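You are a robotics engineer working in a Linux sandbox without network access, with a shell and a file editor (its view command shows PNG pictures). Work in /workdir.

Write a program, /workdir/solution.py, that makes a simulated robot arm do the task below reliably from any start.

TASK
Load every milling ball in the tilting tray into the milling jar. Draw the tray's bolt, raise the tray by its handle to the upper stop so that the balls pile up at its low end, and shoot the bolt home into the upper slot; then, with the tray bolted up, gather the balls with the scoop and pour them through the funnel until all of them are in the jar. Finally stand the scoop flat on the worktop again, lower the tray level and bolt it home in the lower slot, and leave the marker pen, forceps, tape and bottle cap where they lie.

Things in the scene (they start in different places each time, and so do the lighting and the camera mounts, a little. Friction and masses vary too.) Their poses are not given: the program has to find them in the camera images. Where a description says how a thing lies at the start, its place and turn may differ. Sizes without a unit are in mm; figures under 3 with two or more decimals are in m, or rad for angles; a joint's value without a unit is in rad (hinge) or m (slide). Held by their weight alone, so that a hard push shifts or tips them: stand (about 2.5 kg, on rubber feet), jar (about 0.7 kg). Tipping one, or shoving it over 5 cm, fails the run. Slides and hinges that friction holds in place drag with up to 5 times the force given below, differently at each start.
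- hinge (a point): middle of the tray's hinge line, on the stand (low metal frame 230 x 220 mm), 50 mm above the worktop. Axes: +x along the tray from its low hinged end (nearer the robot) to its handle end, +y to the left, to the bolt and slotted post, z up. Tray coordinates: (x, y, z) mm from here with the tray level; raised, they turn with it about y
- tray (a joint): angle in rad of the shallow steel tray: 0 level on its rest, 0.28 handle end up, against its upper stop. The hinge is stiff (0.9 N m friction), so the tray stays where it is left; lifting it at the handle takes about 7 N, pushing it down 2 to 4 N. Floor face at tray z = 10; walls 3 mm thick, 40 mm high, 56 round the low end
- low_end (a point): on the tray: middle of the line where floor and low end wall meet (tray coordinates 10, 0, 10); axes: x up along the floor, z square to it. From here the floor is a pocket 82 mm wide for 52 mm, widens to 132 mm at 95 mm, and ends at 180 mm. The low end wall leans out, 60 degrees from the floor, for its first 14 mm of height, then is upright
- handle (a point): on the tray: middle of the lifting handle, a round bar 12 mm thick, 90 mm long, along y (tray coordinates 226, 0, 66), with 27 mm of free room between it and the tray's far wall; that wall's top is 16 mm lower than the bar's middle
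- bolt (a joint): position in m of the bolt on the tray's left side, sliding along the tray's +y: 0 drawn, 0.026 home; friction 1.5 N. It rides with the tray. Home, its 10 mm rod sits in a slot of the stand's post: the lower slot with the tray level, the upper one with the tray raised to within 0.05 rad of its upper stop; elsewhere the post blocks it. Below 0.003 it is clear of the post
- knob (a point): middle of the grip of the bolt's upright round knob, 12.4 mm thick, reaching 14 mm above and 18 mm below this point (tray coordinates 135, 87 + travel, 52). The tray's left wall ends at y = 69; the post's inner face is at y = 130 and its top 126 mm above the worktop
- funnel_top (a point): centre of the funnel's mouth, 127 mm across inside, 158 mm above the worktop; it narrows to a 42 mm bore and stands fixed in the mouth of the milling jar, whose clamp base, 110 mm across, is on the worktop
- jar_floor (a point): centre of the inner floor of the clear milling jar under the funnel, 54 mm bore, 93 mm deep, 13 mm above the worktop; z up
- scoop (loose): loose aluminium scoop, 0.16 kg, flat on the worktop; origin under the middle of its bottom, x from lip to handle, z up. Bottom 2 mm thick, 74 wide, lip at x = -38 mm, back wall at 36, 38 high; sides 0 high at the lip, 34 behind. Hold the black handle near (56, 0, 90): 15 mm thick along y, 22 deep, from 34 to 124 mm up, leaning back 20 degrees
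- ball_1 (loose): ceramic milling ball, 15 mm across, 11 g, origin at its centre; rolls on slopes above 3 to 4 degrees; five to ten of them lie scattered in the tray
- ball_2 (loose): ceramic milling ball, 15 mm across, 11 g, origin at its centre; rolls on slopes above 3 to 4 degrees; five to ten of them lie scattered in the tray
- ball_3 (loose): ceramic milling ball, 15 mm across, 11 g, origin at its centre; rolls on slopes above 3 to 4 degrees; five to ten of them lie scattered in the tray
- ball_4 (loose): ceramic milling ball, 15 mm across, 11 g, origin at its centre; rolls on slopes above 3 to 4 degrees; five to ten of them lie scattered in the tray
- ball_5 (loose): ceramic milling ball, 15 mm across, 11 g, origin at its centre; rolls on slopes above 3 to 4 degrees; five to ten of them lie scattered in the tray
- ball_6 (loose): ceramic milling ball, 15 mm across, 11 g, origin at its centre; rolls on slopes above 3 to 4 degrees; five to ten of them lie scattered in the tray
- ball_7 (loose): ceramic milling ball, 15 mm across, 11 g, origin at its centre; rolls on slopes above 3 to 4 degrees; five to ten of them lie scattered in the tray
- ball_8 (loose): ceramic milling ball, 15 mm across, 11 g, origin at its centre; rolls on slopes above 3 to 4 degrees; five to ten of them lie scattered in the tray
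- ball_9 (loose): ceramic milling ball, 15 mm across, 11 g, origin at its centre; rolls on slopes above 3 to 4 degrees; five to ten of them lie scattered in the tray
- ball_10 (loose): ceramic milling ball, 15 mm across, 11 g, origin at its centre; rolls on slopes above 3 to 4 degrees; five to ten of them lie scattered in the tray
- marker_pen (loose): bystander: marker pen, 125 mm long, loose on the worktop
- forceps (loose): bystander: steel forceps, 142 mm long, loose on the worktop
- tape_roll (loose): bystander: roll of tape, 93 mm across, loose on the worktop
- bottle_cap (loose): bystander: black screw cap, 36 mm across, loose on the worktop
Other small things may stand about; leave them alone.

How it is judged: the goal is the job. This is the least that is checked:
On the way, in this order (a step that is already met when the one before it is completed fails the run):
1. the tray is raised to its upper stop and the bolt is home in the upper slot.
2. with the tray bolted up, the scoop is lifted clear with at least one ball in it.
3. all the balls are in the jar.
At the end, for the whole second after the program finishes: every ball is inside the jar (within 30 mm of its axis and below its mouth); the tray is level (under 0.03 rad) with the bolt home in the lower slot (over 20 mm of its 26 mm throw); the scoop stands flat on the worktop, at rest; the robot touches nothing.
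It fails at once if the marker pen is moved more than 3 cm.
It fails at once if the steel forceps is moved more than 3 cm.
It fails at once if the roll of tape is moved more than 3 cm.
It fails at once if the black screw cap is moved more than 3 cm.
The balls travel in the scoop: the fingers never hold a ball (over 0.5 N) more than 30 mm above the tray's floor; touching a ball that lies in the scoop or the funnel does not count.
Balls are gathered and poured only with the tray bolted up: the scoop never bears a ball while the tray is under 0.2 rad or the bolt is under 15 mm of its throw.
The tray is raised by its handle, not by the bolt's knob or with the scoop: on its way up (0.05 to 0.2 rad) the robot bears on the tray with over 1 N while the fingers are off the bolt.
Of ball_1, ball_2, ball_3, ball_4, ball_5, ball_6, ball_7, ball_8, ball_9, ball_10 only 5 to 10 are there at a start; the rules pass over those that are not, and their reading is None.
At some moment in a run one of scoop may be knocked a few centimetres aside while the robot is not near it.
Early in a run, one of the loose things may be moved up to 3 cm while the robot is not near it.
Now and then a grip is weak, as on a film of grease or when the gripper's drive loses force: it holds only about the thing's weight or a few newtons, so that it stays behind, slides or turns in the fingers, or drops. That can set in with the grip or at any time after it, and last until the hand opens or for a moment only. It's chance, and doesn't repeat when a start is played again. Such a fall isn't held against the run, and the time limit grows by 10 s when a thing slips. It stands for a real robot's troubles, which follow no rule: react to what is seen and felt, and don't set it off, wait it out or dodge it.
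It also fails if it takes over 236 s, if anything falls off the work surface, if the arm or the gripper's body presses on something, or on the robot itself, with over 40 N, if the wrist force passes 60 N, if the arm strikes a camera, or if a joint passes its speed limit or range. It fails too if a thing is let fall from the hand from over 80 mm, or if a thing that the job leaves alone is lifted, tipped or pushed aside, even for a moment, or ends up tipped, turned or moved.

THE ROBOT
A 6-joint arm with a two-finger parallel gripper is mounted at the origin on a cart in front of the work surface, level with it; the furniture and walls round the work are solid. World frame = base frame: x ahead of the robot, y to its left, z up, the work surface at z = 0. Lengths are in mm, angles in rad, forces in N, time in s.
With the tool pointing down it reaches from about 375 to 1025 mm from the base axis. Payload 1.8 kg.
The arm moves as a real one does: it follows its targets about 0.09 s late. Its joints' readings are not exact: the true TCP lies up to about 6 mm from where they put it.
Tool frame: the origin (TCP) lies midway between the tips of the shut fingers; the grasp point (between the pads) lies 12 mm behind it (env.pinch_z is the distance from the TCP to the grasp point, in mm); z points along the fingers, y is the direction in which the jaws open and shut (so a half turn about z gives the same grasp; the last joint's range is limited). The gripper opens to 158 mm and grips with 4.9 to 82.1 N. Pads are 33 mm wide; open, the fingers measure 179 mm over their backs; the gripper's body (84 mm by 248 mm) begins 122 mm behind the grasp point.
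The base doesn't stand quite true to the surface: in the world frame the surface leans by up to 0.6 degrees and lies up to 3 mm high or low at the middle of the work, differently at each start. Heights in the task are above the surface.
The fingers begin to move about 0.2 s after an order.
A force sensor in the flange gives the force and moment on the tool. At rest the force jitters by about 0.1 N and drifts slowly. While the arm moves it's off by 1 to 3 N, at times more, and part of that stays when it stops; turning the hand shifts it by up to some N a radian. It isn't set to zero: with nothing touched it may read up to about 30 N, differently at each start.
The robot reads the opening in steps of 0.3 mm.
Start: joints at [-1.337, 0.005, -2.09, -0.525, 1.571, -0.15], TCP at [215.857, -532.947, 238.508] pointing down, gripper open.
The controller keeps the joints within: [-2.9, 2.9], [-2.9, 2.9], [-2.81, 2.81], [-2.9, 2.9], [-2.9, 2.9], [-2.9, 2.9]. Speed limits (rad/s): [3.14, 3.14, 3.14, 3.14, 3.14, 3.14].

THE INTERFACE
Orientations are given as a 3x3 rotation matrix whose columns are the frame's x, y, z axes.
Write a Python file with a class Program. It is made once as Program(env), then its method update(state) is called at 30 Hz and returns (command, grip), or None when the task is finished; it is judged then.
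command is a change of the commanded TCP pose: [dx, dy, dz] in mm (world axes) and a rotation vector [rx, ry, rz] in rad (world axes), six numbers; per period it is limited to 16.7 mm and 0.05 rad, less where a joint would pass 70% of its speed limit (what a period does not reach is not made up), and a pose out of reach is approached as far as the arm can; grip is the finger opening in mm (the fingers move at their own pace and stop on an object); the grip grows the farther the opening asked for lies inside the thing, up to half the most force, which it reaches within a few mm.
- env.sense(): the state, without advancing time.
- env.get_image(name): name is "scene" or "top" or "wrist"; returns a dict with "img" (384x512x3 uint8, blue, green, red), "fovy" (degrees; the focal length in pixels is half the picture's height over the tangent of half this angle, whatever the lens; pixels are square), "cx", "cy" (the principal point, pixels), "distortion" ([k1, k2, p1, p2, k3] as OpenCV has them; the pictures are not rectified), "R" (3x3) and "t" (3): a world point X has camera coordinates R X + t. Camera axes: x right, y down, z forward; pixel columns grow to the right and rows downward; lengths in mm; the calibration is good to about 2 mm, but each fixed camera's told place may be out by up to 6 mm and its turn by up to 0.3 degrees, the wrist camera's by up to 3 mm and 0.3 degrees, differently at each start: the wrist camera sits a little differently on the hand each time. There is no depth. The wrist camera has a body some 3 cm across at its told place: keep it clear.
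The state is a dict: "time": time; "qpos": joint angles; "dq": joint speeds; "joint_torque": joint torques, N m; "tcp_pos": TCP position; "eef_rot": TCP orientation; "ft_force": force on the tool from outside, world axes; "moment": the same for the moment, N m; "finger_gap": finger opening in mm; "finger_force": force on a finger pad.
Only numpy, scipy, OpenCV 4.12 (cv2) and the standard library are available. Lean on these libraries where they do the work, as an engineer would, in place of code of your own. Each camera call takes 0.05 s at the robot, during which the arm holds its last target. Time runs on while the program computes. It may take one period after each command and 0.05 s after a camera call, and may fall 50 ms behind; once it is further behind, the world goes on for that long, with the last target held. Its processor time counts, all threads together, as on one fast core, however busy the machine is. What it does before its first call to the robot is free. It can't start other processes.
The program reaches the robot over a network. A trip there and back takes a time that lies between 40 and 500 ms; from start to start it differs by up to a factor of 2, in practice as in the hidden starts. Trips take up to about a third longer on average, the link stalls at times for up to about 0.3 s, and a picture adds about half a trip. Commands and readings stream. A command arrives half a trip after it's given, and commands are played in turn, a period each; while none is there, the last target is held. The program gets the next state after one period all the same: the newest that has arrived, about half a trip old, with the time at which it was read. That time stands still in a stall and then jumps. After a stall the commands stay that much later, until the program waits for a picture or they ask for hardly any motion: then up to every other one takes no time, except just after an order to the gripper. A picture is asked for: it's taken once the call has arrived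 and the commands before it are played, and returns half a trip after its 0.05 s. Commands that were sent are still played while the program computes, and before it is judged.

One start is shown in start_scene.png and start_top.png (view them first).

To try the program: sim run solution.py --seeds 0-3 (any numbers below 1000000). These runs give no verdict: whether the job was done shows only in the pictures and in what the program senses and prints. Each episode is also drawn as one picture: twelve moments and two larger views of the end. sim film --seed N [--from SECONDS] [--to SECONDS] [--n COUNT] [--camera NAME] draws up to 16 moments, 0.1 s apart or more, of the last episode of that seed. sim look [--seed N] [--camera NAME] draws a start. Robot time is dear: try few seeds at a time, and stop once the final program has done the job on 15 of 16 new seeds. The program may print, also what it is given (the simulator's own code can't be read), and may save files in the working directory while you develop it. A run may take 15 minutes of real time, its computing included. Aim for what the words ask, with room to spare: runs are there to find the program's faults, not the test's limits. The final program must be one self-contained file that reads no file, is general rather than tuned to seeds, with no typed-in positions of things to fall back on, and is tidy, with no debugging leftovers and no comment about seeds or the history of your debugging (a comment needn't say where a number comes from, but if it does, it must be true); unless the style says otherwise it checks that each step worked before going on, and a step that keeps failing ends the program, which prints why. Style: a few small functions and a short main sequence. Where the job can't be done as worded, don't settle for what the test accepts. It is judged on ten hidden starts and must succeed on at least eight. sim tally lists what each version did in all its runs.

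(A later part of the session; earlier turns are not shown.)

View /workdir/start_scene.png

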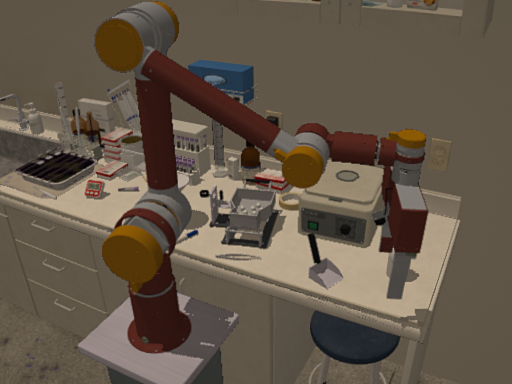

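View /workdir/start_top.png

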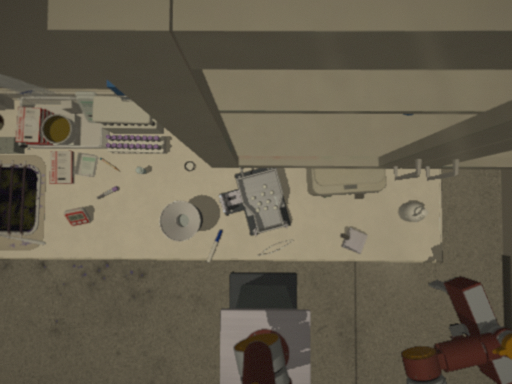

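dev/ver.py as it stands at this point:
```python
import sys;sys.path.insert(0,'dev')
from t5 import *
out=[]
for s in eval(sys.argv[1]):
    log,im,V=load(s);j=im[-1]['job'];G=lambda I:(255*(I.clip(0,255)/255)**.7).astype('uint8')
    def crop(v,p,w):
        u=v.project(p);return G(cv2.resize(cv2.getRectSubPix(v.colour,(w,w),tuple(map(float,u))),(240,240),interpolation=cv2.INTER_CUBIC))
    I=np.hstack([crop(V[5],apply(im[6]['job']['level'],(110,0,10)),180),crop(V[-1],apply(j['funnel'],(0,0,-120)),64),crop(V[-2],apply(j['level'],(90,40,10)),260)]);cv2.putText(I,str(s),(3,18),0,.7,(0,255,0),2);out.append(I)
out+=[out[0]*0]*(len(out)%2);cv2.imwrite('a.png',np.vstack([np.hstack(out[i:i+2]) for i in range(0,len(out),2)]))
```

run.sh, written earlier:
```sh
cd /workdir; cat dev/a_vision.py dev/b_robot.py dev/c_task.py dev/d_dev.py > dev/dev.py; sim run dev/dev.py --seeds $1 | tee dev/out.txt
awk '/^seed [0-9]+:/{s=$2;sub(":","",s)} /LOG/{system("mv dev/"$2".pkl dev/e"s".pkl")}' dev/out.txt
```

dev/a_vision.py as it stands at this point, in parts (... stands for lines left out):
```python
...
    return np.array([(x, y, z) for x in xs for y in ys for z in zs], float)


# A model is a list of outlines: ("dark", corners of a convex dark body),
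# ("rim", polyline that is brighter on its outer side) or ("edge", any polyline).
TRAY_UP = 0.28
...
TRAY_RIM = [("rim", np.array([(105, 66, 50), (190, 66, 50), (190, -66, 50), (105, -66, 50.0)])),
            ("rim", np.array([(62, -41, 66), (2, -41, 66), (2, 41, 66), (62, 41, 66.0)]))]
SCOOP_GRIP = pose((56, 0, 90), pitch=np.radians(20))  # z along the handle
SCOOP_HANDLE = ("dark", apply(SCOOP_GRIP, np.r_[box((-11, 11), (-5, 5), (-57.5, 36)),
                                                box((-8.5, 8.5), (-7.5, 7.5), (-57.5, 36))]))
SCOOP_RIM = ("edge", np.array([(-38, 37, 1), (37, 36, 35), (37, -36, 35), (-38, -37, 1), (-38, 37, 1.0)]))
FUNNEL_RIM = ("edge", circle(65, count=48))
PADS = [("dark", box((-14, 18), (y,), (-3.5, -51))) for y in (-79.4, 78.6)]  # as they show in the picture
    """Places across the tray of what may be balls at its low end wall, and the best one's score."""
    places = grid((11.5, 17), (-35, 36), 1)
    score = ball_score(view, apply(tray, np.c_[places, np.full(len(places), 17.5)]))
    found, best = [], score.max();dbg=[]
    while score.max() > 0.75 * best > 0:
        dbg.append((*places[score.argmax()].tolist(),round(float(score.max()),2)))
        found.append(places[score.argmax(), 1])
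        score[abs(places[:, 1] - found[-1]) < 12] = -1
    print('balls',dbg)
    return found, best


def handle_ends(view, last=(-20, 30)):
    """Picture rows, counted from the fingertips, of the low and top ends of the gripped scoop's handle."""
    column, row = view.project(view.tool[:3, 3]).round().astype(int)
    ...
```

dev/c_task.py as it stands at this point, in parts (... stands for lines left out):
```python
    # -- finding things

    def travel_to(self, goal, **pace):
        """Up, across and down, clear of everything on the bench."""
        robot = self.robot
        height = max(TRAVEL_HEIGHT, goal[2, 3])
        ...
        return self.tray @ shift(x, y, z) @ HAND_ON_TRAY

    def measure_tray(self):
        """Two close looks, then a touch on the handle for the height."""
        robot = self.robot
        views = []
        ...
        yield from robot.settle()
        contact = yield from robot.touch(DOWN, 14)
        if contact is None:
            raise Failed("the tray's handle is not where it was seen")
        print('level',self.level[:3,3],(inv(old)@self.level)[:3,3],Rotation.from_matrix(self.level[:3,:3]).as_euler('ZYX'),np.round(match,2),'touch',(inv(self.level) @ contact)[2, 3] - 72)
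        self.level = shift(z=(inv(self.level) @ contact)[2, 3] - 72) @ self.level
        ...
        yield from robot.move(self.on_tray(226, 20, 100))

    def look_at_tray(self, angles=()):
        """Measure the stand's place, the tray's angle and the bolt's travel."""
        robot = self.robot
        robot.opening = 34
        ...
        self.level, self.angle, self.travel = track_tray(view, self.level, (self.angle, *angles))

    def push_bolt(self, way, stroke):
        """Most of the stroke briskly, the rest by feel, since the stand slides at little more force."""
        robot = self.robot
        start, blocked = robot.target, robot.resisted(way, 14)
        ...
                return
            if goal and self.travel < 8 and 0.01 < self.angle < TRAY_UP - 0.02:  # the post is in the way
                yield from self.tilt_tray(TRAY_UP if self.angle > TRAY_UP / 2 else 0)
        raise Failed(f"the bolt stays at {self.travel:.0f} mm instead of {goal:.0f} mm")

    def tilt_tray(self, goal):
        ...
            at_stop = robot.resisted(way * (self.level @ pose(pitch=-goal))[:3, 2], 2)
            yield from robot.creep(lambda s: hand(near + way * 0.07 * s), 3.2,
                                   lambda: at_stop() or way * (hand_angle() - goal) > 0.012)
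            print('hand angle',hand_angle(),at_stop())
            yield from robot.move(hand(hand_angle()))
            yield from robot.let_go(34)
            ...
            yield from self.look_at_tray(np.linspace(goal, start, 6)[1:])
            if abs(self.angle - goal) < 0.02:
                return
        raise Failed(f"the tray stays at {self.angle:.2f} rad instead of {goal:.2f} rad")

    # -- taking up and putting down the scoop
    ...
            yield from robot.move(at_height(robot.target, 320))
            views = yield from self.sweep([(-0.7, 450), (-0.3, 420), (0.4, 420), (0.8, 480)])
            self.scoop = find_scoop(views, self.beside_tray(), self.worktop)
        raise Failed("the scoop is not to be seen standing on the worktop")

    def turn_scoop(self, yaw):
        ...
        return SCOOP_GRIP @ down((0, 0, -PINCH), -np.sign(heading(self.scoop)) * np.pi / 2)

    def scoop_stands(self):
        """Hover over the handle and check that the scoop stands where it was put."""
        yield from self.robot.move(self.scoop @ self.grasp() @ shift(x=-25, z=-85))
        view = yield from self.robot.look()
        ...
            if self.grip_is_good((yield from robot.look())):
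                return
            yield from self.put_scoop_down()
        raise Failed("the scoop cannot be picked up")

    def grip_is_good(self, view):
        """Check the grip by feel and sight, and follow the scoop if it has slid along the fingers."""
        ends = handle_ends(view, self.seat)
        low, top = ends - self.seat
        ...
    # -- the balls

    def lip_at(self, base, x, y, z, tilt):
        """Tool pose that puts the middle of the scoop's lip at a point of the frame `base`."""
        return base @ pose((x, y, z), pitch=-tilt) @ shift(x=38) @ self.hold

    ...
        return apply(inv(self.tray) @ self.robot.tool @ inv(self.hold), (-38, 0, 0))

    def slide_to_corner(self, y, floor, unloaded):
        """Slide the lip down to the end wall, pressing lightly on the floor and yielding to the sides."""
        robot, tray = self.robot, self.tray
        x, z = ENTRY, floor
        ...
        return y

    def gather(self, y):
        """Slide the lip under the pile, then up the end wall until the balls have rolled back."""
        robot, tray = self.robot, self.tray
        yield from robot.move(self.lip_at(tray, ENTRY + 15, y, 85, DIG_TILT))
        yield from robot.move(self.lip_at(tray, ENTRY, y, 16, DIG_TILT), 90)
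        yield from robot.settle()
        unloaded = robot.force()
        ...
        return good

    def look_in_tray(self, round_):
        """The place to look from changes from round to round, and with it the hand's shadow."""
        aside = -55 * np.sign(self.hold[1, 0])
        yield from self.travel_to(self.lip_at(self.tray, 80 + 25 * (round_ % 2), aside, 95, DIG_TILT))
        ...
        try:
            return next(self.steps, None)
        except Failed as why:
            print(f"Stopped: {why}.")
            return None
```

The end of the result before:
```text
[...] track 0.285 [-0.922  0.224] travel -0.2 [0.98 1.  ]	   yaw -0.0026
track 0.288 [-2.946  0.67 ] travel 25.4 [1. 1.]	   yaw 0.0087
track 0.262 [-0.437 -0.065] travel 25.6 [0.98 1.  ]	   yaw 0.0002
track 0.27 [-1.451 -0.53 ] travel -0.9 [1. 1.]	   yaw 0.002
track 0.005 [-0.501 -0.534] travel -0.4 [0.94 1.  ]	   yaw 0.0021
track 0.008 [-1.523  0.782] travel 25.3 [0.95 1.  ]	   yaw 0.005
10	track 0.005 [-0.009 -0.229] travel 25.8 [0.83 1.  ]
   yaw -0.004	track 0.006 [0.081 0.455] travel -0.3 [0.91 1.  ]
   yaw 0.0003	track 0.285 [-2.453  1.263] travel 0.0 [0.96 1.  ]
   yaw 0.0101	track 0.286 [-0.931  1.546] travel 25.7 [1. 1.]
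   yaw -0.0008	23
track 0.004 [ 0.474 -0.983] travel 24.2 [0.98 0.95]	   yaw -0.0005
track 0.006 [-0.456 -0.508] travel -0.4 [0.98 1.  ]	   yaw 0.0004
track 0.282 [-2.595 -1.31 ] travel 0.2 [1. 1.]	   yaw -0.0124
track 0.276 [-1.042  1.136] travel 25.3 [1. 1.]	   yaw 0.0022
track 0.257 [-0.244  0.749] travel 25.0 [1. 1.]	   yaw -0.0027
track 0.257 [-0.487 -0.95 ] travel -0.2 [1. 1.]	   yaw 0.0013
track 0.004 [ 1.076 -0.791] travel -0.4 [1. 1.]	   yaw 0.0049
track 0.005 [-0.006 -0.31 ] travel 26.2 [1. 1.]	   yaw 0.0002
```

```bash
cd /workdir; python3 - <<'E'
import re
s=open('dev/a_vision.py').read()
a=s.index('SCOOP_HANDLE =');b=s.index('SCOOP_RIM =')
s=s[:a]+'''SCOOP_HANDLE = ("dark", apply(SCOOP_GRIP, rounded(box((-5.5, 5.5), (-2, 2), (-54.5, 30.2)), 5.5)))
'''+s[b:]
s=s.replace('''# A model is a list''','''def rounded(corners, radius):
    """Points on the surface of a convex body grown by `radius`."""
    ways = np.array([way for way in box((-1, 0, 1), (-1, 0, 1), (-1, 0, 1)) if way.any()])
    return (corners[:, None] + radius * ways / norm(ways, axis=1, keepdims=True)).reshape(-1, 3)


# A model is a list''')
s=s.replace('''def handle_ends(''','''def funnel_is_blocked(view, funnel):
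    """Whether a ball sits in the funnel's throat; the view is too slanted to show those in the jar."""
    places = box(np.arange(-26, 27), np.arange(-26, 27), (-45, -35))
    print('throat',ball_score(view, apply(funnel, places[norm(places[:, :2], axis=1) < 26])).max())
    return ball_score(view, apply(funnel, places[norm(places[:, :2], axis=1) < 26])).max() > 0.85


def handle_ends(''')
s=s.replace("    found, best = [], score.max();dbg=[]\n","    found, best = [], score.max()\n").replace("        dbg.append((*places[score.argmax()].tolist(),round(float(score.max()),2)))\n","").replace("print('balls',dbg)","print('balls',found,round(float(best),2))")
s='\n'.join(l+' #D' if re.match(r"\s*(if .*:)?print\('",l) else l for l in s.split('\n'))
open('dev/a_vision.py','w').write(s)
E
cat > dev/c_task.py <<'E'


# -------------------------------------------------------------------- task

TRIES = 4
ROUNDS = 7
TRAVEL_HEIGHT = 260.0
DOWN = np.array([0, 0, -1.0])
HAND_ON_TRAY = down((0, 0, 0), np.pi / 2)  # jaws along the tray, camera on the bolt's side
PINCH = 11.5  # from the grasp point to the fingertips
CARRY_TILT = -0.16  # the scoop's tilt is positive with its lip down
DIG_TILT = 0.1  # to the tray's floor
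ENTRY = 74.0  # where along the tray the lip is set down, clear of the pile


def at_height(T, height):
    return frame(T[:3, :3], (T[0, 3], T[1, 3], height))


def pickup_pose(place, tray):
    """How the scoop must stand for a grip on its handle's front and back.

    The hand then leans with the handle, so the handle points away from the tray
    and from the back of the bench, as far as the wrist can follow.
    """
    side = np.sign(place[1] - tray[1, 3])
    for yaw in side * (np.pi / 2 + np.linspace(0.6, -0.5, 23)):
        if norm(apply(pose(place, yaw), (164, 0, 0))[:2]) > 420:
            break
    return pose(place, yaw)


class Job:
    def __init__(self, robot):
        self.robot = robot
        self.worktop = 0.0  # its height
        self.level, self.angle, self.travel = None, 0.0, 0.0  # the tray's pose when level, its angle, the bolt
        self.funnel = None  # pose of its mouth
        self.scoop = self.scoop_home = None  # its pose at rest; the clear spot where it stood at first
        self.hold = self.seat = None  # the tool in the scoop's frame; the handle's ends in the picture

    def run(self):
        yield from self.survey()
        yield from self.measure_tray()
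        yield from self.slide_bolt(0)
        yield from self.tilt_tray(TRAY_UP)
        yield from self.slide_bolt(BOLT_THROW)
        yield from self.load_jar()
        yield from self.check_funnel()
        yield from self.look_at_tray([TRAY_UP - 0.05])
        yield from self.slide_bolt(0)
        yield from self.tilt_tray(0)
        yield from self.slide_bolt(BOLT_THROW)
        yield from self.robot.move(at_height(self.robot.target, TRAVEL_HEIGHT))
        yield from self.robot.settle()
        print("Done: the tray is empty and bolted level, and the scoop is back on the worktop.")

    # -- getting about and finding things

    def travel_to(self, goal):
        """Up, across and down, clear of everything on the bench."""
        robot = self.robot
        height = max(TRAVEL_HEIGHT, goal[2, 3])
        if robot.target[2, 3] < height - 15:
            yield from robot.move(at_height(robot.target, height))
        yield from robot.move(at_height(goal, height))
        yield from robot.move(goal)

    def sweep(self, stations):
        """Pictures from high above, at the given bearings and distances from the base."""
        self.robot.opening = 0
        views = []
        for bearing, reach in stations:
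            yield from self.robot.move(pose(yaw=bearing) @ down((reach, 0, 320)))
            views.append((yield from self.robot.look()))
        return views

    def beside_tray(self):
        places = grid(*WORK_AREA, 4)
        x, y, _ = apply(inv(self.level), np.c_[places, np.zeros(len(places))]).T
        return places[(abs(x - 150) > 150) | (abs(y) > 70)]

    def survey(self):
        robot = self.robot
        yield from robot.wait(0.2)
        robot.calibrate()
        views = yield from self.sweep([(-0.7, 470), (-0.25, 450), (0.2, 510), (0.72, 530)])
        self.level = find_tray(views)
        self.worktop = self.level[2, 3] - HINGE_HEIGHT
        self.funnel = find_funnel(views, self.worktop)
        self.scoop = self.scoop_home = find_scoop(views, self.beside_tray(), self.worktop)
        yield from robot.settle(0.1)
        robot.target = robot.tool  # the first reading was off the controller's target, as the arm sagged

    # -- tray and bolt

    @property
    def tray(self):
        return self.level @ pose(pitch=-self.angle)

    def on_tray(self, x, y, z):
        return self.tray @ shift(x, y, z) @ HAND_ON_TRAY

    def measure_tray(self):
        """Two close looks, then a touch on the handle for the height."""
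        robot = self.robot
        views = []
        for station in (self.level @ down((70, 10, 150)), self.on_tray(130, -20, 130)):
            yield from robot.move(station)
            views.append((yield from robot.look()))
        self.level, _ = fit(views, [BAR] + TRAY_RIM, self.level, (5, 5, 3, 0.03, 0.003, 0.003))
        yield from robot.move(self.on_tray(226, 20, 79))
        yield from robot.settle()
        contact = yield from robot.touch(DOWN, 14)
        if contact is None:
            raise Failed("the tray's handle is not where it was seen")
        print('level',self.level[:3,3],round(heading(self.level),2),np.round(_,2),'touch',round((inv(self.level) @ contact)[2, 3] - 72,1)) #D
        self.level = shift(z=(inv(self.level) @ contact)[2, 3] - 72) @ self.level
        self.worktop = self.level[2, 3] - HINGE_HEIGHT
        yield from robot.move(self.on_tray(226, 20, 100))
        yield from self.look_at_tray()

    def look_at_tray(self, other_angles=()):
        """Measure the stand's place, the tray's angle and the bolt's travel."""
        robot = self.robot
        robot.opening = 34
        station = self.on_tray(140, 35, 115)
        go = self.travel_to if robot.target[2, 3] > TRAVEL_HEIGHT - 15 else robot.move
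        yield from go(station)
        view = yield from robot.look()
        self.level, self.angle, self.travel = track_tray(view, self.level, [self.angle, *other_angles])

    def push_bolt(self, way, stroke):
        """Most of the stroke briskly, the rest by feel, since the stand slides at little more force."""
        robot = self.robot
        start, blocked = robot.target, robot.resisted(way, 14)

        def left():
            return stroke - (robot.tool - start)[:3, 3] @ way

        yield from robot.creep(lambda s: shift(*way * (stroke + 8) * s) @ start, (stroke + 8) / 18,
                               lambda: blocked() or left() < 3 + 18 * robot.delay)
        yield from robot.settle(0.05)
        if not blocked():
            yield from robot.touch(way, np.clip(left(), 0, 8) + 1.5, 2, 6)

    def slide_bolt(self, goal):
        robot = self.robot
        for _ in range(TRIES):
            raised = self.angle > TRAY_UP / 2
            # Only the knob's top is gripped, off centre, so that the pads clear the wall and the post.
            yield from robot.move(self.on_tray(135, 82 + self.travel, 85))
            yield from robot.move(self.on_tray(135, 82 + self.travel, 54), 60)
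            yield from robot.set_fingers(5)
            # A slight upward slant keeps the raised tray against its stop.
            way = self.tray[:3, :3] @ (0, 1 if goal else -1, 0.06 * raised)
            yield from self.push_bolt(way, abs(goal - self.travel))
            yield from robot.let_go(34)
            yield from robot.move(robot.target @ shift(z=-30))
            yield from self.look_at_tray()
            if self.travel > BOLT_THROW - 3 if goal else self.travel < 2:
                return
            if goal and self.travel < 8 and 0.02 < self.angle < TRAY_UP - 0.03:  # the post is in the way
                yield from self.tilt_tray(TRAY_UP * raised)
        raise Failed(f"the bolt stays at {self.travel:.0f} mm instead of {goal:.0f} mm")

    def tilt_tray(self, goal):
        robot = self.robot
        way = 1 if goal else -1

        def hand(angle):  # leaning a little towards the robot, away from the things at the back
            return self.level @ pose(pitch=-angle) @ pose((226, 0, 66), pitch=-0.12) @ shift(z=-14) @ HAND_ON_TRAY

        def hand_angle():
            x, _, z = apply(inv(self.level) @ robot.tool, (0, 0, -14))
            return np.arctan2(z, x) - np.arctan2(66, 226)

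        for _ in range(TRIES):
            start = self.angle
            near = start + way * max(way * (goal - start) - 0.025, 0)
            yield from robot.move(hand(start) @ shift(z=-45))
            yield from robot.move(hand(start), 70)
            yield from robot.set_fingers(5)
            yield from robot.follow(lambda s: hand(start + s * (near - start)), abs(near - start) / 0.12)
            yield from robot.settle(0.1)
            # The last bit goes by feel: 3 N more than it takes to lift the tray would rock the stand.
            at_stop = robot.resisted(way * (self.level @ pose(pitch=-goal))[:3, 2], 1.8)
            yield from robot.creep(lambda s: hand(near + way * 0.07 * s), 3.5,
                                   lambda: at_stop() or way * (hand_angle() - goal) > 0.004)
            print('hand angle',round(hand_angle(),3),at_stop()) #D
            yield from robot.move(hand(hand_angle()))
            yield from robot.let_go(34)
            yield from robot.move(robot.target @ shift(z=-45))
            self.angle = goal
            yield from self.look_at_tray(np.linspace(goal, start, 6)[1:])
            if way * (goal - self.angle) < 0.02:
                return
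        raise Failed(f"the tray stays at {self.angle:.2f} rad instead of {goal:.2f} rad")

    # -- taking up and putting down the scoop

    def locate_scoop(self):
        """Find the scoop afresh from close by, since it may have been knocked aside."""
        robot = self.robot
        robot.opening = 0
        for sweeps_left in (True, False):
            if self.scoop is not None:
                reach = max(norm(self.scoop[:2, 3]) - 40, 400)
                stations = [pose(yaw=azimuth(self.scoop)) @ down((reach, y, 240)) for y in (70, -70)]
                stations.sort(key=lambda T: norm((T - robot.target)[:2, 3]))
                yield from self.travel_to(stations[0])
                views = [(yield from robot.look())]
                yield from robot.move(stations[1])
                views.append((yield from robot.look()))
                self.scoop = find_scoop(views, grid((-160, 160), (-160, 160), 3) + self.scoop[:2, 3], self.worktop)
                if self.scoop is not None:
                    return
            if sweeps_left:
                yield from robot.move(at_height(robot.target, 300))
                views = yield from self.sweep([(0.9, 520), (0.5, 430), (0, 430), (-0.45, 520)])
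                self.scoop = find_scoop(views, self.beside_tray(), self.worktop)
        raise Failed("the scoop is not to be seen standing on the worktop")

    def square_scoop(self):
        """Holding its handle by the sides, stand the scoop on its clear spot, turned for the firm grip."""
        robot, start = self.robot, self.scoop
        home = self.scoop_home
        if home is None or norm((home - start)[:2, 3]) > 110:
            home = start
        goal = pickup_pose((*home[:2, 3], start[2, 3]), self.level)
        middle = azimuth(start) - 0.19  # the tool's heading with the last joint in mid range

        def wrist(flip):
            return wrap(np.array([heading(start), heading(goal)]) + flip - middle)

        flip = min((0, np.pi), key=lambda f: np.ptp(wrist(f)) + 10 * (abs(wrist(f)).max() > 2.55))
        turn = wrist(flip)[1] - wrist(flip)[0]
        hold = pose((56, 0, 90), pitch=-0.18) @ down((0, 0, -PINCH), flip)
        lifted = pose(goal[:3, 3] + (0, 0, 15), heading(start))
        robot.opening = 44
        yield from robot.move(at_height(start @ hold @ shift(z=-120), robot.target[2, 3]))
        yield from robot.move(start @ hold @ shift(z=-70))
        yield from robot.move(start @ hold, 90)
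        yield from robot.set_fingers(8)
        yield from robot.move(shift(z=15) @ start @ hold)
        yield from robot.move(lifted @ hold, 80)
        yield from robot.follow(lambda s: lifted @ pose(yaw=s * turn) @ hold, 0.4 + abs(turn))
        yield from robot.settle(0.1)
        yield from robot.touch(DOWN, 17, speed=10)
        yield from robot.let_go(44)
        self.scoop = goal
        yield from robot.move(robot.target @ shift(z=-85))

    def firm_grip(self):
        """The tool in the scoop's frame, gripping the handle's front and back with the camera outwards.

        The long pads then hold the scoop's tilt by their shape, and the camera sees its bowl.
        """
        return SCOOP_GRIP @ down((0, 0, -PINCH), -np.sign(heading(self.scoop)) * np.pi / 2)

    def scoop_stands(self):
        """Hover over the handle and check that the scoop stands where it was put."""
        yield from self.robot.move(self.scoop @ self.firm_grip() @ shift(x=-25, z=-85))
        view = yield from self.robot.look()
        model = [SCOOP_HANDLE, SCOOP_RIM]
        scoop, match = fit([view], model, self.scoop, (8, 8, 0.2, 0.004, 0.001, 0.001), (9, 5, 3, 2))
        turned = heading(inv(scoop) @ fit([view], model, scoop, (8, 8, 0.2, 0.2, 0.001, 0.001))[0])
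        print('along',(inv(self.scoop)@scoop)[:2,3],round(turned,3),np.round(match,2)) #D
        if np.mean(match) < 0.55 or abs(turned) > 0.08:
            return False
        self.scoop = scoop
        return True

    def take_scoop(self):
        robot = self.robot
        for _ in range(TRIES):
            yield from self.locate_scoop()
            yield from self.square_scoop()
            if not (yield from self.scoop_stands()):
                continue
            self.hold = self.firm_grip()
            yield from robot.move(self.scoop @ self.hold @ shift(z=-60))
            yield from robot.move(self.scoop @ self.hold, 80)
            yield from robot.set_fingers(12)
            self.seat = handle_ends((yield from robot.look()))
            print(robot.state['time'],'seat',self.seat,robot.state['finger_gap']) #D
            yield from robot.move(shift(z=20) @ robot.target)
            if self.grip_is_good((yield from robot.look())):
                return
            yield from self.put_scoop_down()
        raise Failed("the scoop cannot be picked up")

    def grip_is_good(self, view):
        """Check the grip by feel and sight, and follow the scoop if it has slid along the fingers."""
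        ends = handle_ends(view, self.seat)
        moved = abs(ends - self.seat).max() > 3
        if moved or not self.robot.holds(22):print('SLIP',self.robot.state['time'],ends,self.robot.state['finger_gap'],self.robot.state['finger_force']) #D
        if moved:
            slid = (self.seat[1] - ends[1]) / 0.55  # the handle's top moves 0.55 pixels for each mm
            self.hold = self.hold @ shift(z=-np.clip(slid, -10, 45))
            self.seat = ends
        return self.robot.holds(22) and not moved

    def put_scoop_down(self):
        robot = self.robot
        if robot.state["finger_gap"] < 13:  # it has fallen out
            return
        above = shift(z=12) @ self.scoop @ self.hold
        if norm((above - robot.target)[:2, 3]) > 30:
            yield from self.travel_to(shift(z=15) @ above)
        yield from robot.move(above)
        yield from robot.settle(0.1)
        yield from robot.touch(DOWN, 30, speed=9)
        print('put',round((robot.tool-self.scoop@self.hold)[2,3],1)) #D
        yield from robot.let_go(44)
        yield from robot.move(robot.target @ shift(z=-70))

    # -- the balls

    def lip_at(self, base, x, y, z, tilt):
        """Tool pose that puts the middle of the scoop's lip at a point of the frame `base`."""
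        return base @ pose((x, y, z), pitch=-tilt) @ shift(x=38) @ self.hold

    def lip_in_tray(self):
        return apply(inv(self.tray) @ self.robot.tool @ inv(self.hold), (-38, 0, 0))

    def look_in_tray(self, round_):
        """The place to look from changes from round to round, and with it the hand's shadow."""
        aside = -55 * np.sign(self.hold[1, 0])
        yield from self.travel_to(self.lip_at(self.tray, 80 + 25 * (round_ % 2), aside, 95, DIG_TILT))
        view = yield from self.robot.look()
        tray, match = fit([view], [BAR] + TRAY_RIM, self.tray, (0.7, 2, 0.05, 0.01, 0.04, 1e-5), (4, 3, 2))
        print('in tray',round(split_tray(self.level, tray)[1],3),(inv(self.level)@tray)[:2,3],np.round(match,2)) #D
        if match[0] > 0.6:
            self.level, self.angle = split_tray(self.level, tray)
        return view

    def slide_to_corner(self, y, unloaded):
        """Slide the lip down to the end wall, pressing lightly on the floor and yielding to the sides."""
        robot, tray = self.robot, self.tray
        x, z = ENTRY, self.lip_in_tray()[2]
        floor = z
        yield from robot.move(self.lip_at(tray, x, y, z, DIG_TILT))
        while x > -2:
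            ahead, side, lift = (robot.force(3) - unloaded) @ tray[:3, :3]
            if robot.stale < 2:
                if x < 22 and ahead > 4:
                    break
                x -= PERIOD * np.interp(x, (16, 32, ENTRY - 8, ENTRY), (8, 28, 28, 8))
                y = np.clip(y + 0.5 * PERIOD * (side - np.clip(side, -1.5, 1.5)), -5, 5)
                z = np.clip(z + 0.25 * PERIOD * (lift - 2), floor - 3, floor + 4)
            yield robot.command(self.lip_at(tray, x, y, z, DIG_TILT))
        yield from robot.settle(0.1)
        print(robot.state['time'],'floor',round(floor-10,1),'y',round(y,1),'corner',self.lip_in_tray()-(10,y,10)) #D
        return y

    def gather(self, y):
        """Slide the lip under the pile, then up the end wall until the balls have rolled back.

        Returns False, with the scoop empty and above the tray, if the grip gave way.
        """
        robot, tray = self.robot, self.tray
        above = self.lip_at(tray, ENTRY + 15, y, 85, DIG_TILT)
        yield from robot.move(above)
        yield from robot.move(self.lip_at(tray, ENTRY, y, 19, DIG_TILT), 90)
        yield from robot.settle()
        unloaded = robot.force()
        if (yield from robot.touch(-tray[:3, 2], 19, 1.8, 4.5)) is None:
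            yield from robot.move(above)
            return False
        y = yield from self.slide_to_corner(y, unloaded)
        corner, _, floor = self.lip_in_tray()
        wall, back = min(corner, 13) - 5, CARRY_TILT - self.angle
        yield from robot.move(self.lip_at(tray, corner + 0.5, y, floor + 0.5, DIG_TILT))
        yield from robot.move(self.lip_at(tray, wall, y, floor + 15, DIG_TILT), 15)
        yield from robot.follow(lambda s: self.lip_at(tray, wall, y, floor + 15 + 27 * s,
                                                      DIG_TILT + s * (back - DIG_TILT)), 2.2)
        yield from robot.wait(0.5)
        # Backing off below the rim lets a ball that is only riding on the edge drop into the tray.
        yield from robot.move(self.lip_at(tray, wall + 20, 0, floor + 44, back), 40)
        if self.grip_is_good((yield from robot.look())):
            yield from robot.move(self.lip_at(tray, wall + 12, 0, 108, back), 70)
            return True
        yield from robot.move(self.lip_at(tray, 55, 0, 45, DIG_TILT), spin=0.4)  # tip the balls back
        yield from robot.wait(0.8)
        yield from robot.move(self.lip_at(tray, ENTRY, 0, 85, DIG_TILT))
        return False

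    def pour(self):
        """Carry the balls over and let them roll out slowly; returns whether the grip held."""
        robot = self.robot
        # The hand leans far back, so it draws in towards the robot and then leans along the bench.
        mouth = pose(self.funnel[:3, 3], 1.2 * np.sign(heading(self.scoop)))
        start, over = robot.target, self.lip_at(mouth, 22, 0, 38, CARRY_TILT)
        inward, up = max(start[0, 3] - 500, 0), over[2, 3] - start[2, 3]
        yield from robot.follow(lambda s: shift(-inward * s ** 2, 0, up * s * (2 - s)) @ start, 0.7 + inward / 150)
        yield from robot.move(over, 170, 0.6)
        held = self.grip_is_good((yield from robot.look()))
        yield from robot.move(self.lip_at(mouth, 22, 0, 9, -0.05))
        yield from robot.follow(lambda s: self.lip_at(mouth, 22, 0, 9 - 3 * s, -0.05 + 0.3 * s), 2.0)
        yield from robot.move(self.lip_at(mouth, 20, 0, 3, 0.45), spin=0.3)
        yield from robot.wait(0.6)
        yield from robot.move(self.lip_at(mouth, 30, 0, 35, 0.35))
        return held

    def load_jar(self):
        yield from self.take_scoop()
        poured = doubted = False
        for round_ in range(ROUNDS):
            view = yield from self.look_in_tray(round_)
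            balls, score = find_balls(view, self.tray)
            held = self.grip_is_good(view)
            if poured and score < (0.75 if doubted else 0.48):  # a doubtful spot is scooped once
                break
            aim = np.clip(np.mean(balls) / 10, -2.5, 2.5) if poured else 0.0
            held = held and (yield from self.gather(aim))
            if held:
                poured, doubted = True, poured and score < 0.75
                held = yield from self.pour()
            if not held:
                yield from self.put_scoop_down()
                yield from self.take_scoop()
        else:
            raise Failed(f"balls remain in the tray after {ROUNDS} rounds")
        yield from self.put_scoop_down()
        if not (yield from self.scoop_stands()):
            yield from self.locate_scoop()

    def check_funnel(self):
        """See that no balls have jammed in the funnel, and prod them if they have."""
        robot = self.robot
        robot.opening = 0
        x, y, _ = self.funnel[:3, 3]
        station = down((max(x, 430), y + 230 * np.sign(self.level[1, 3] - y), TRAVEL_HEIGHT))
        for prods in range(TRIES):
            if prods:
                yield from self.travel_to(self.funnel @ down((0, 8 * (-1) ** prods, -10)))
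                yield from robot.settle()
                yield from robot.touch(DOWN, 45, 4, 10)
            yield from self.travel_to(station)
            if not funnel_is_blocked((yield from robot.look()), self.funnel):
                return
        raise Failed("balls are stuck in the funnel")


class Program:
    def __init__(self, env):
        self.robot = Robot(env)
        self.steps = Job(self.robot).run()

    def update(self, state):
        self.robot.read(state)
        try:
            return next(self.steps, None)
        except Failed as why:
            print(f"Stopped: {why}.")
            return None
E
sed -i 's/im\[6\]\[.job.\]\[.level.\]/im[7]["job"]["level"]/; s/crop(V\[5\]/crop(V[6]/' dev/ver.py
cat > dev/show.sh <<'E'
cut -c1-150 dev/out.txt | grep -v -e drawn -e '^    tray' -e LOG -e printed -e '^    funnel' | sed 's/  peaks.*limit)://; s/^ *//' | awk '/^seed/{printf "\n\n%s\n",$0;next}{printf "%s | ",$0}'
E
time sh dev/run.sh 16,10,5,2,6,7,9,12 > /dev/null; sh dev/show.sh; python3 dev/ver.py 16,10,5,2,6,7,9,12
```

View /workdir/a.png

```text


seed 16: ran (55.48 s, 3.69 s of it while the program computed)
{'wrist_N': 16.0, 'joint_speed': 0.44} | scoop 0.34 [ 570.811 -249.541    6.771] 1.77 | level [482.589  86.401  58.793] -0.37 [0.93 0.89 0.77] touch -1.7 | track 0.016 [-0.015  1.245] travel 24.2 [0.94 0.95] | track 0.021 [-0.16   0.592] travel -1.1 [0.96 0.9 ] | hand angle 0.284 False | track 0.277 [-2.129 -0.5  ] travel -0.7 [1. 1.] | track 0.267 [-0.345  0.689] travel 25.2 [0.98 0.95] | scoop 0.5 [ 347.443 -259.567    7.195] 0.98 | STOPPED the scoop is not to be seen standing on the worktop | END 50.2417 | 

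seed 10: ran (137.29 s, 3.67 s of it while the program computed)
{'wrist_N': 14.45, 'joint_speed': 0.63} | scoop 0.88 [ 450.316 -224.66     3.654] 0.12 | level [442.102 -55.286  56.423] 0.07 [0.94 0.96 0.72] touch -1.3 | track 0.006 [0.029 0.096] travel 25.5 [0.83 1.  ] | track 0.007 [0.089 0.335] travel -0.5 [0.96 1.  ] | hand angle 0.285 False | track 0.283 [-0.901  0.623] travel -0.4 [1. 1.] | track 0.285 [-0.764  0.629] travel 25.7 [1. 1.] | scoop 0.86 [ 478.919 -170.56     5.378] 0.31 | along [-1.748  2.479] -0.01 [1.   0.68] | 64.2917 seat [-19  29] 21.84 | in tray 0.283 [-0.262 -0.892] [1.   0.88 0.94] | balls [-17.0, -3.0, 15.0, 33.0, -31.0] 1.0 | 78.0333 floor 0.2 y 0.0 corner [-0.148 -0.07   0.994] | in tray 0.269 [-0.022 -0.183] [1.   0.77 0.86] | balls [-23.0] 0.26 | put -0.1 | along [-2.398  3.148] -0.01 [1.   0.68] | throat 0.25006823918192406 | track 0.268 [0.191 0.673] travel 26.0 [1. 1.] | track 0.276 [-1.    -0.653] travel -0.9 [0.96 1.  ] | hand angle 0.009 True | track 0.006 [-0.306 -0.209] travel -0.7 [1. 1.] | track 0.008 [-0.174 -0.113] travel 25.6 [0.98 1.  ] | Done: the tray is empty and bolted level, and the scoop is back on the worktop. | END 133.3083 | 

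seed 5: ran (53.52 s, 3.46 s of it while the program computed)
{'wrist_N': 12.63, 'joint_speed': 0.45} | scoop 0.42 [450.15  173.858   1.4  ] -1.27 | level [460.248 102.166  54.321] -0.35 [0.98 1.   0.86] touch -0.6 | track 0.006 [-0.238  0.001] travel 22.4 [0.98 1.  ] | track 0.007 [-0.327  0.349] travel -0.5 [1. 1.] | hand angle 0.285 False | track 0.276 [-1.689 -0.905] travel 0.3 [0.98 1.  ] | track 0.273 [-0.348  0.565] travel 26.2 [0.98 1.  ] | scoop 0.44 [ 575.35  -222.756    3.659] -1.66 | STOPPED the scoop is not to be seen standing on the worktop | END 49.8833 | 

seed 2: ran (138.86 s, 3.96 s of it while the program computed)
{'wrist_N': 19.32, 'joint_speed': 0.64} | scoop 0.89 [ 425.26  -125.602    1.755] 1.47 | level [462.884  51.26   53.312] -0.06 [0.99 1.   0.86] touch 0.5 | track 0.003 [-0.019 -0.255] travel 22.1 [1. 1.] | track 0.004 [-0.047  0.138] travel 0.0 [1. 1.] | hand angle 0.285 False | track 0.283 [-1.048  0.024] travel -0.1 [1.   0.95] | track 0.285 [-0.227  1.184] travel 26.0 [1. 1.] | scoop 0.92 [ 460.608 -150.982    3.268] 1.18 | along [0.815 0.094] 0.009 [1.   0.75] | 66.2833 seat [-20  28] 21.84 | in tray 0.273 [-0.002 -0.077] [0.99 0.89 0.9 ] | balls [-32.0, -17.0, -2.0, 34.0, 12.0] 1.0 | 79.825 floor 2.0 y 0.0 corner [ 0.898 -0.522  2.144] | in tray 0.261 [ 0.056 -0.081] [1.   0.82 0.89] | balls [2.0, -34.0] 0.16 | put 0.8 | along [-0.776  2.945] 0.009 [0.9  0.75] | throat 0.49640442324863987 | track 0.268 [-0.078 -0.066] travel 26.1 [0.98 0.9 ] | track 0.273 [-1.274  0.005] travel -0.7 [1. 1.] | hand angle 0.008 True | track 0.006 [ 0.034 -0.437] travel -0.4 [1. 1.] | track 0.007 [ 0.073 -0.262] travel 25.8 [1. 1.] | Done: the tray is empty and bolted level, and the scoop is back on the worktop. | END 134.9167 | 

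seed 6: ran (148.76 s, 3.96 s of it while the program computed)
{'wrist_N': 19.64, 'joint_speed': 0.63} | scoop 0.41 [ 573.608 -356.99     6.931] 1.85 | level [453.061  16.31   58.022] -0.02 [0.95 1.   0.74] touch -2.0 | track 0.011 [ 0.535 -1.044] travel 23.2 [0.98 1.  ] | track 0.009 [0.011 0.008] travel -0.1 [1. 1.] | hand angle 0.285 False | track 0.289 [ 0.478 -0.771] travel 0.5 [1. 1.] | track 0.293 [-2.724  1.386] travel 24.8 [1. 1.] | scoop 0.86 [501.017 387.007   6.56 ] -0.11 | scoop 0.9 [501.587 385.1     6.263] -0.1 | along [-1.564 -0.617] -0.011 [0.76 0.75] | 71.8 seat [-21  28] 21.84 | in tray 0.279 [0.194 0.76 ] [1.   0.89 0.86] | balls [-33.0, -16.0, 2.0, 17.0, 32.0] 1.0 | 86.1917 floor -0.6 y 0.0 corner [-2.842 -0.241  0.149] | in tray 0.265 [-0.05   0.054] [1.   0.81 0.9 ] | balls [27.0] 0.33 | put -0.1 | along [-2.301 -3.265] 0.015 [0.83 0.51] | throat 0.44920132923186595 | track 0.276 [-0.647 -0.447] travel 24.9 [0.98 1.  ] | track 0.279 [-1.084 -0.727] travel -0.4 [1. 1.] | hand angle 0.011 True | track 0.009 [-0.366 -0.888] travel 0.1 [1. 1.] | track 0.01 [-0.935  0.353] travel 26.4 [0.96 1.  ] | Done: the tray is empty and bolted level, and the scoop is back on the worktop. | END 143.3583 | 

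seed 7: ran (166.99 s, 3.34 s of it while the program computed)
{'wrist_N': 15.28, 'joint_speed': 0.57} | scoop 0.85 [ 465.179 -316.997    4.464] 1.13 | level [484.18   85.864  56.374] 0.34 [0.96 1.   0.86] touch 1.2 | track -0.001 [-0.096 -0.357] travel 22.9 [1. 1.] | track -0.0 [-0.059 -0.254] travel 0.4 [0.98 1.  ] | hand angle 0.284 False | track 0.283 [-2.14   1.286] travel 0.2 [0.98 1.  ] | track 0.284 [-1.07   0.126] travel 26.1 [0.92 0.95] | scoop 0.81 [ 411.238 -301.78     7.137] 1.41 | along [2.31  3.422] 0.029 [1.   0.87] | 64.9083 seat [-21  26] 21.84 | in tray 0.28 [-0.316 -0.538] [0.98 0.83 0.75] | balls [18.0, 3.0, 34.0] 1.0 | 78.6417 floor 2.6 y 0.0 corner [ 1.965 -0.292  2.729] | in tray 0.259 [-0.042 -0.069] [0.97 0.75 0.65] | balls [8.0] 0.68 | 103.9083 floor 2.8 y 0.8 corner [ 1.644 -0.322  3.482] | in tray 0.235 [-0.127  0.1  ] [0.99 0.76 0.89] | balls [-30.0, -13.0] 0.47 | put -0.1 | along [-1.245  2.683] 0.023 [0.88 0.89] | throat 0.399859250402313 | track 0.238 [ 0.664 -0.736] travel 26.6 [0.94 1.  ] | track 0.242 [-1.42  -1.047] travel 0.1 [1. 1.] | hand angle 0.002 True | track 0.0 [0.314 0.371] travel 0.2 [1. 1.] | track 0.003 [-0.135  0.258] travel 26.2 [0.98 1.  ] | Done: the tray is empty and bolted level, and the scoop is back on the worktop. | END 162.9333 | 

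seed 9: ran (133.32 s, 2.42 s of it while the program computed)
{'wrist_N': 18.41, 'joint_speed': 0.63} | scoop 0.82 [420.97  389.252   1.481] 0.32 | level [475.051  13.442  53.727] 0.16 [1.   1.   0.78] touch -1.1 | track 0.005 [-0.152  0.769] travel 24.9 [1. 1.] | track 0.005 [0.022 0.316] travel -0.6 [1. 1.] | hand angle 0.284 False | track 0.286 [-0.576  0.636] travel -0.4 [0.87 1.  ] | track 0.289 [-1.281  0.552] travel 25.5 [0.84 1.  ] | scoop 0.86 [387.379 355.589   2.925] 0.16 | along [-1.008 -2.297] 0.013 [0.71 0.51] | 60.3083 seat [-20  30] 21.84 | in tray 0.28 [-0.001 -1.788] [1.   0.9  0.93] | balls [-19.0, -4.0, 11.0, -33.0, 33.0] 1.0 | 73.9333 floor 0.8 y 0.0 corner [-1.632  0.219  1.67 ] | in tray 0.261 [-0.024 -0.343] [1.   0.82 0.93] | balls [-30.0, 28.0] 0.23 | put -0.2 | along [-2.406 -1.152] 0.021 [0.68 0.49] | throat 0.3932392927184445 | track 0.261 [-0.028  0.962] travel 26.2 [1. 1.] | track 0.269 [-0.955  0.126] travel -0.6 [1. 1.] | hand angle 0.008 True | track 0.003 [-0.538 -0.319] travel -0.6 [1.  0.9] | track 0.006 [-0.392  0.148] travel 25.6 [1. 1.] | Done: the tray is empty and bolted level, and the scoop is back on the worktop. | END 128.025 | 

seed 12: ran (134.55 s, 2.42 s of it while the program computed)
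{'wrist_N': 16.94, 'joint_speed': 0.61} | scoop 0.9 [ 410.739 -205.127    3.829] 2.49 | level [463.033  80.086  56.839] -0.36 [0.99 1.   0.81] touch -0.5 | track 0.007 [-0.453 -0.377] travel 24.6 [0.98 0.95] | track 0.006 [-0.395 -0.26 ] travel -0.2 [1. 1.] | hand angle 0.284 False | track 0.275 [-2.692 -0.453] travel 0.3 [1. 1.] | track 0.273 [-0.437  0.319] travel 26.2 [1. 1.] | scoop 0.92 [ 431.497 -175.728    6.111] 2.34 | along [1.859 3.456] 0.0 [0.93 0.77] | 63.2083 seat [-21  28] 21.84 | in tray 0.262 [-0.121 -0.021] [1.   0.89 0.9 ] | balls [-34.0, -13.0, 2.0, 33.0] 1.0 | 77.0083 floor 0.5 y 0.0 corner [ 0.226 -0.217  0.306] | in tray 0.253 [-0.051 -0.053] [1.   0.88 0.9 ] | balls [31.0] 0.18 | put 0.3 | along [-1.932  3.605] -0.007 [1.   0.92] | throat 0.514111200989051 | track 0.259 [ 0.134 -0.282] travel 26.5 [0.98 1.  ] | track 0.266 [-1.416 -0.931] travel -0.4 [0.98 1.  ] | hand angle 0.007 True | track 0.005 [ 0.661 -0.49 ] travel -0.2 [0.98 1.  ] | track 0.006 [ 0.058 -0.609] travel 26.1 [0.94 0.95] | Done: the tray is empty and bolted level, and the scoop is back on the worktop. | END 130.9833 | 8 run | 

real	11m56.028s
user	0m0.072s
sys	0m0.028s
```

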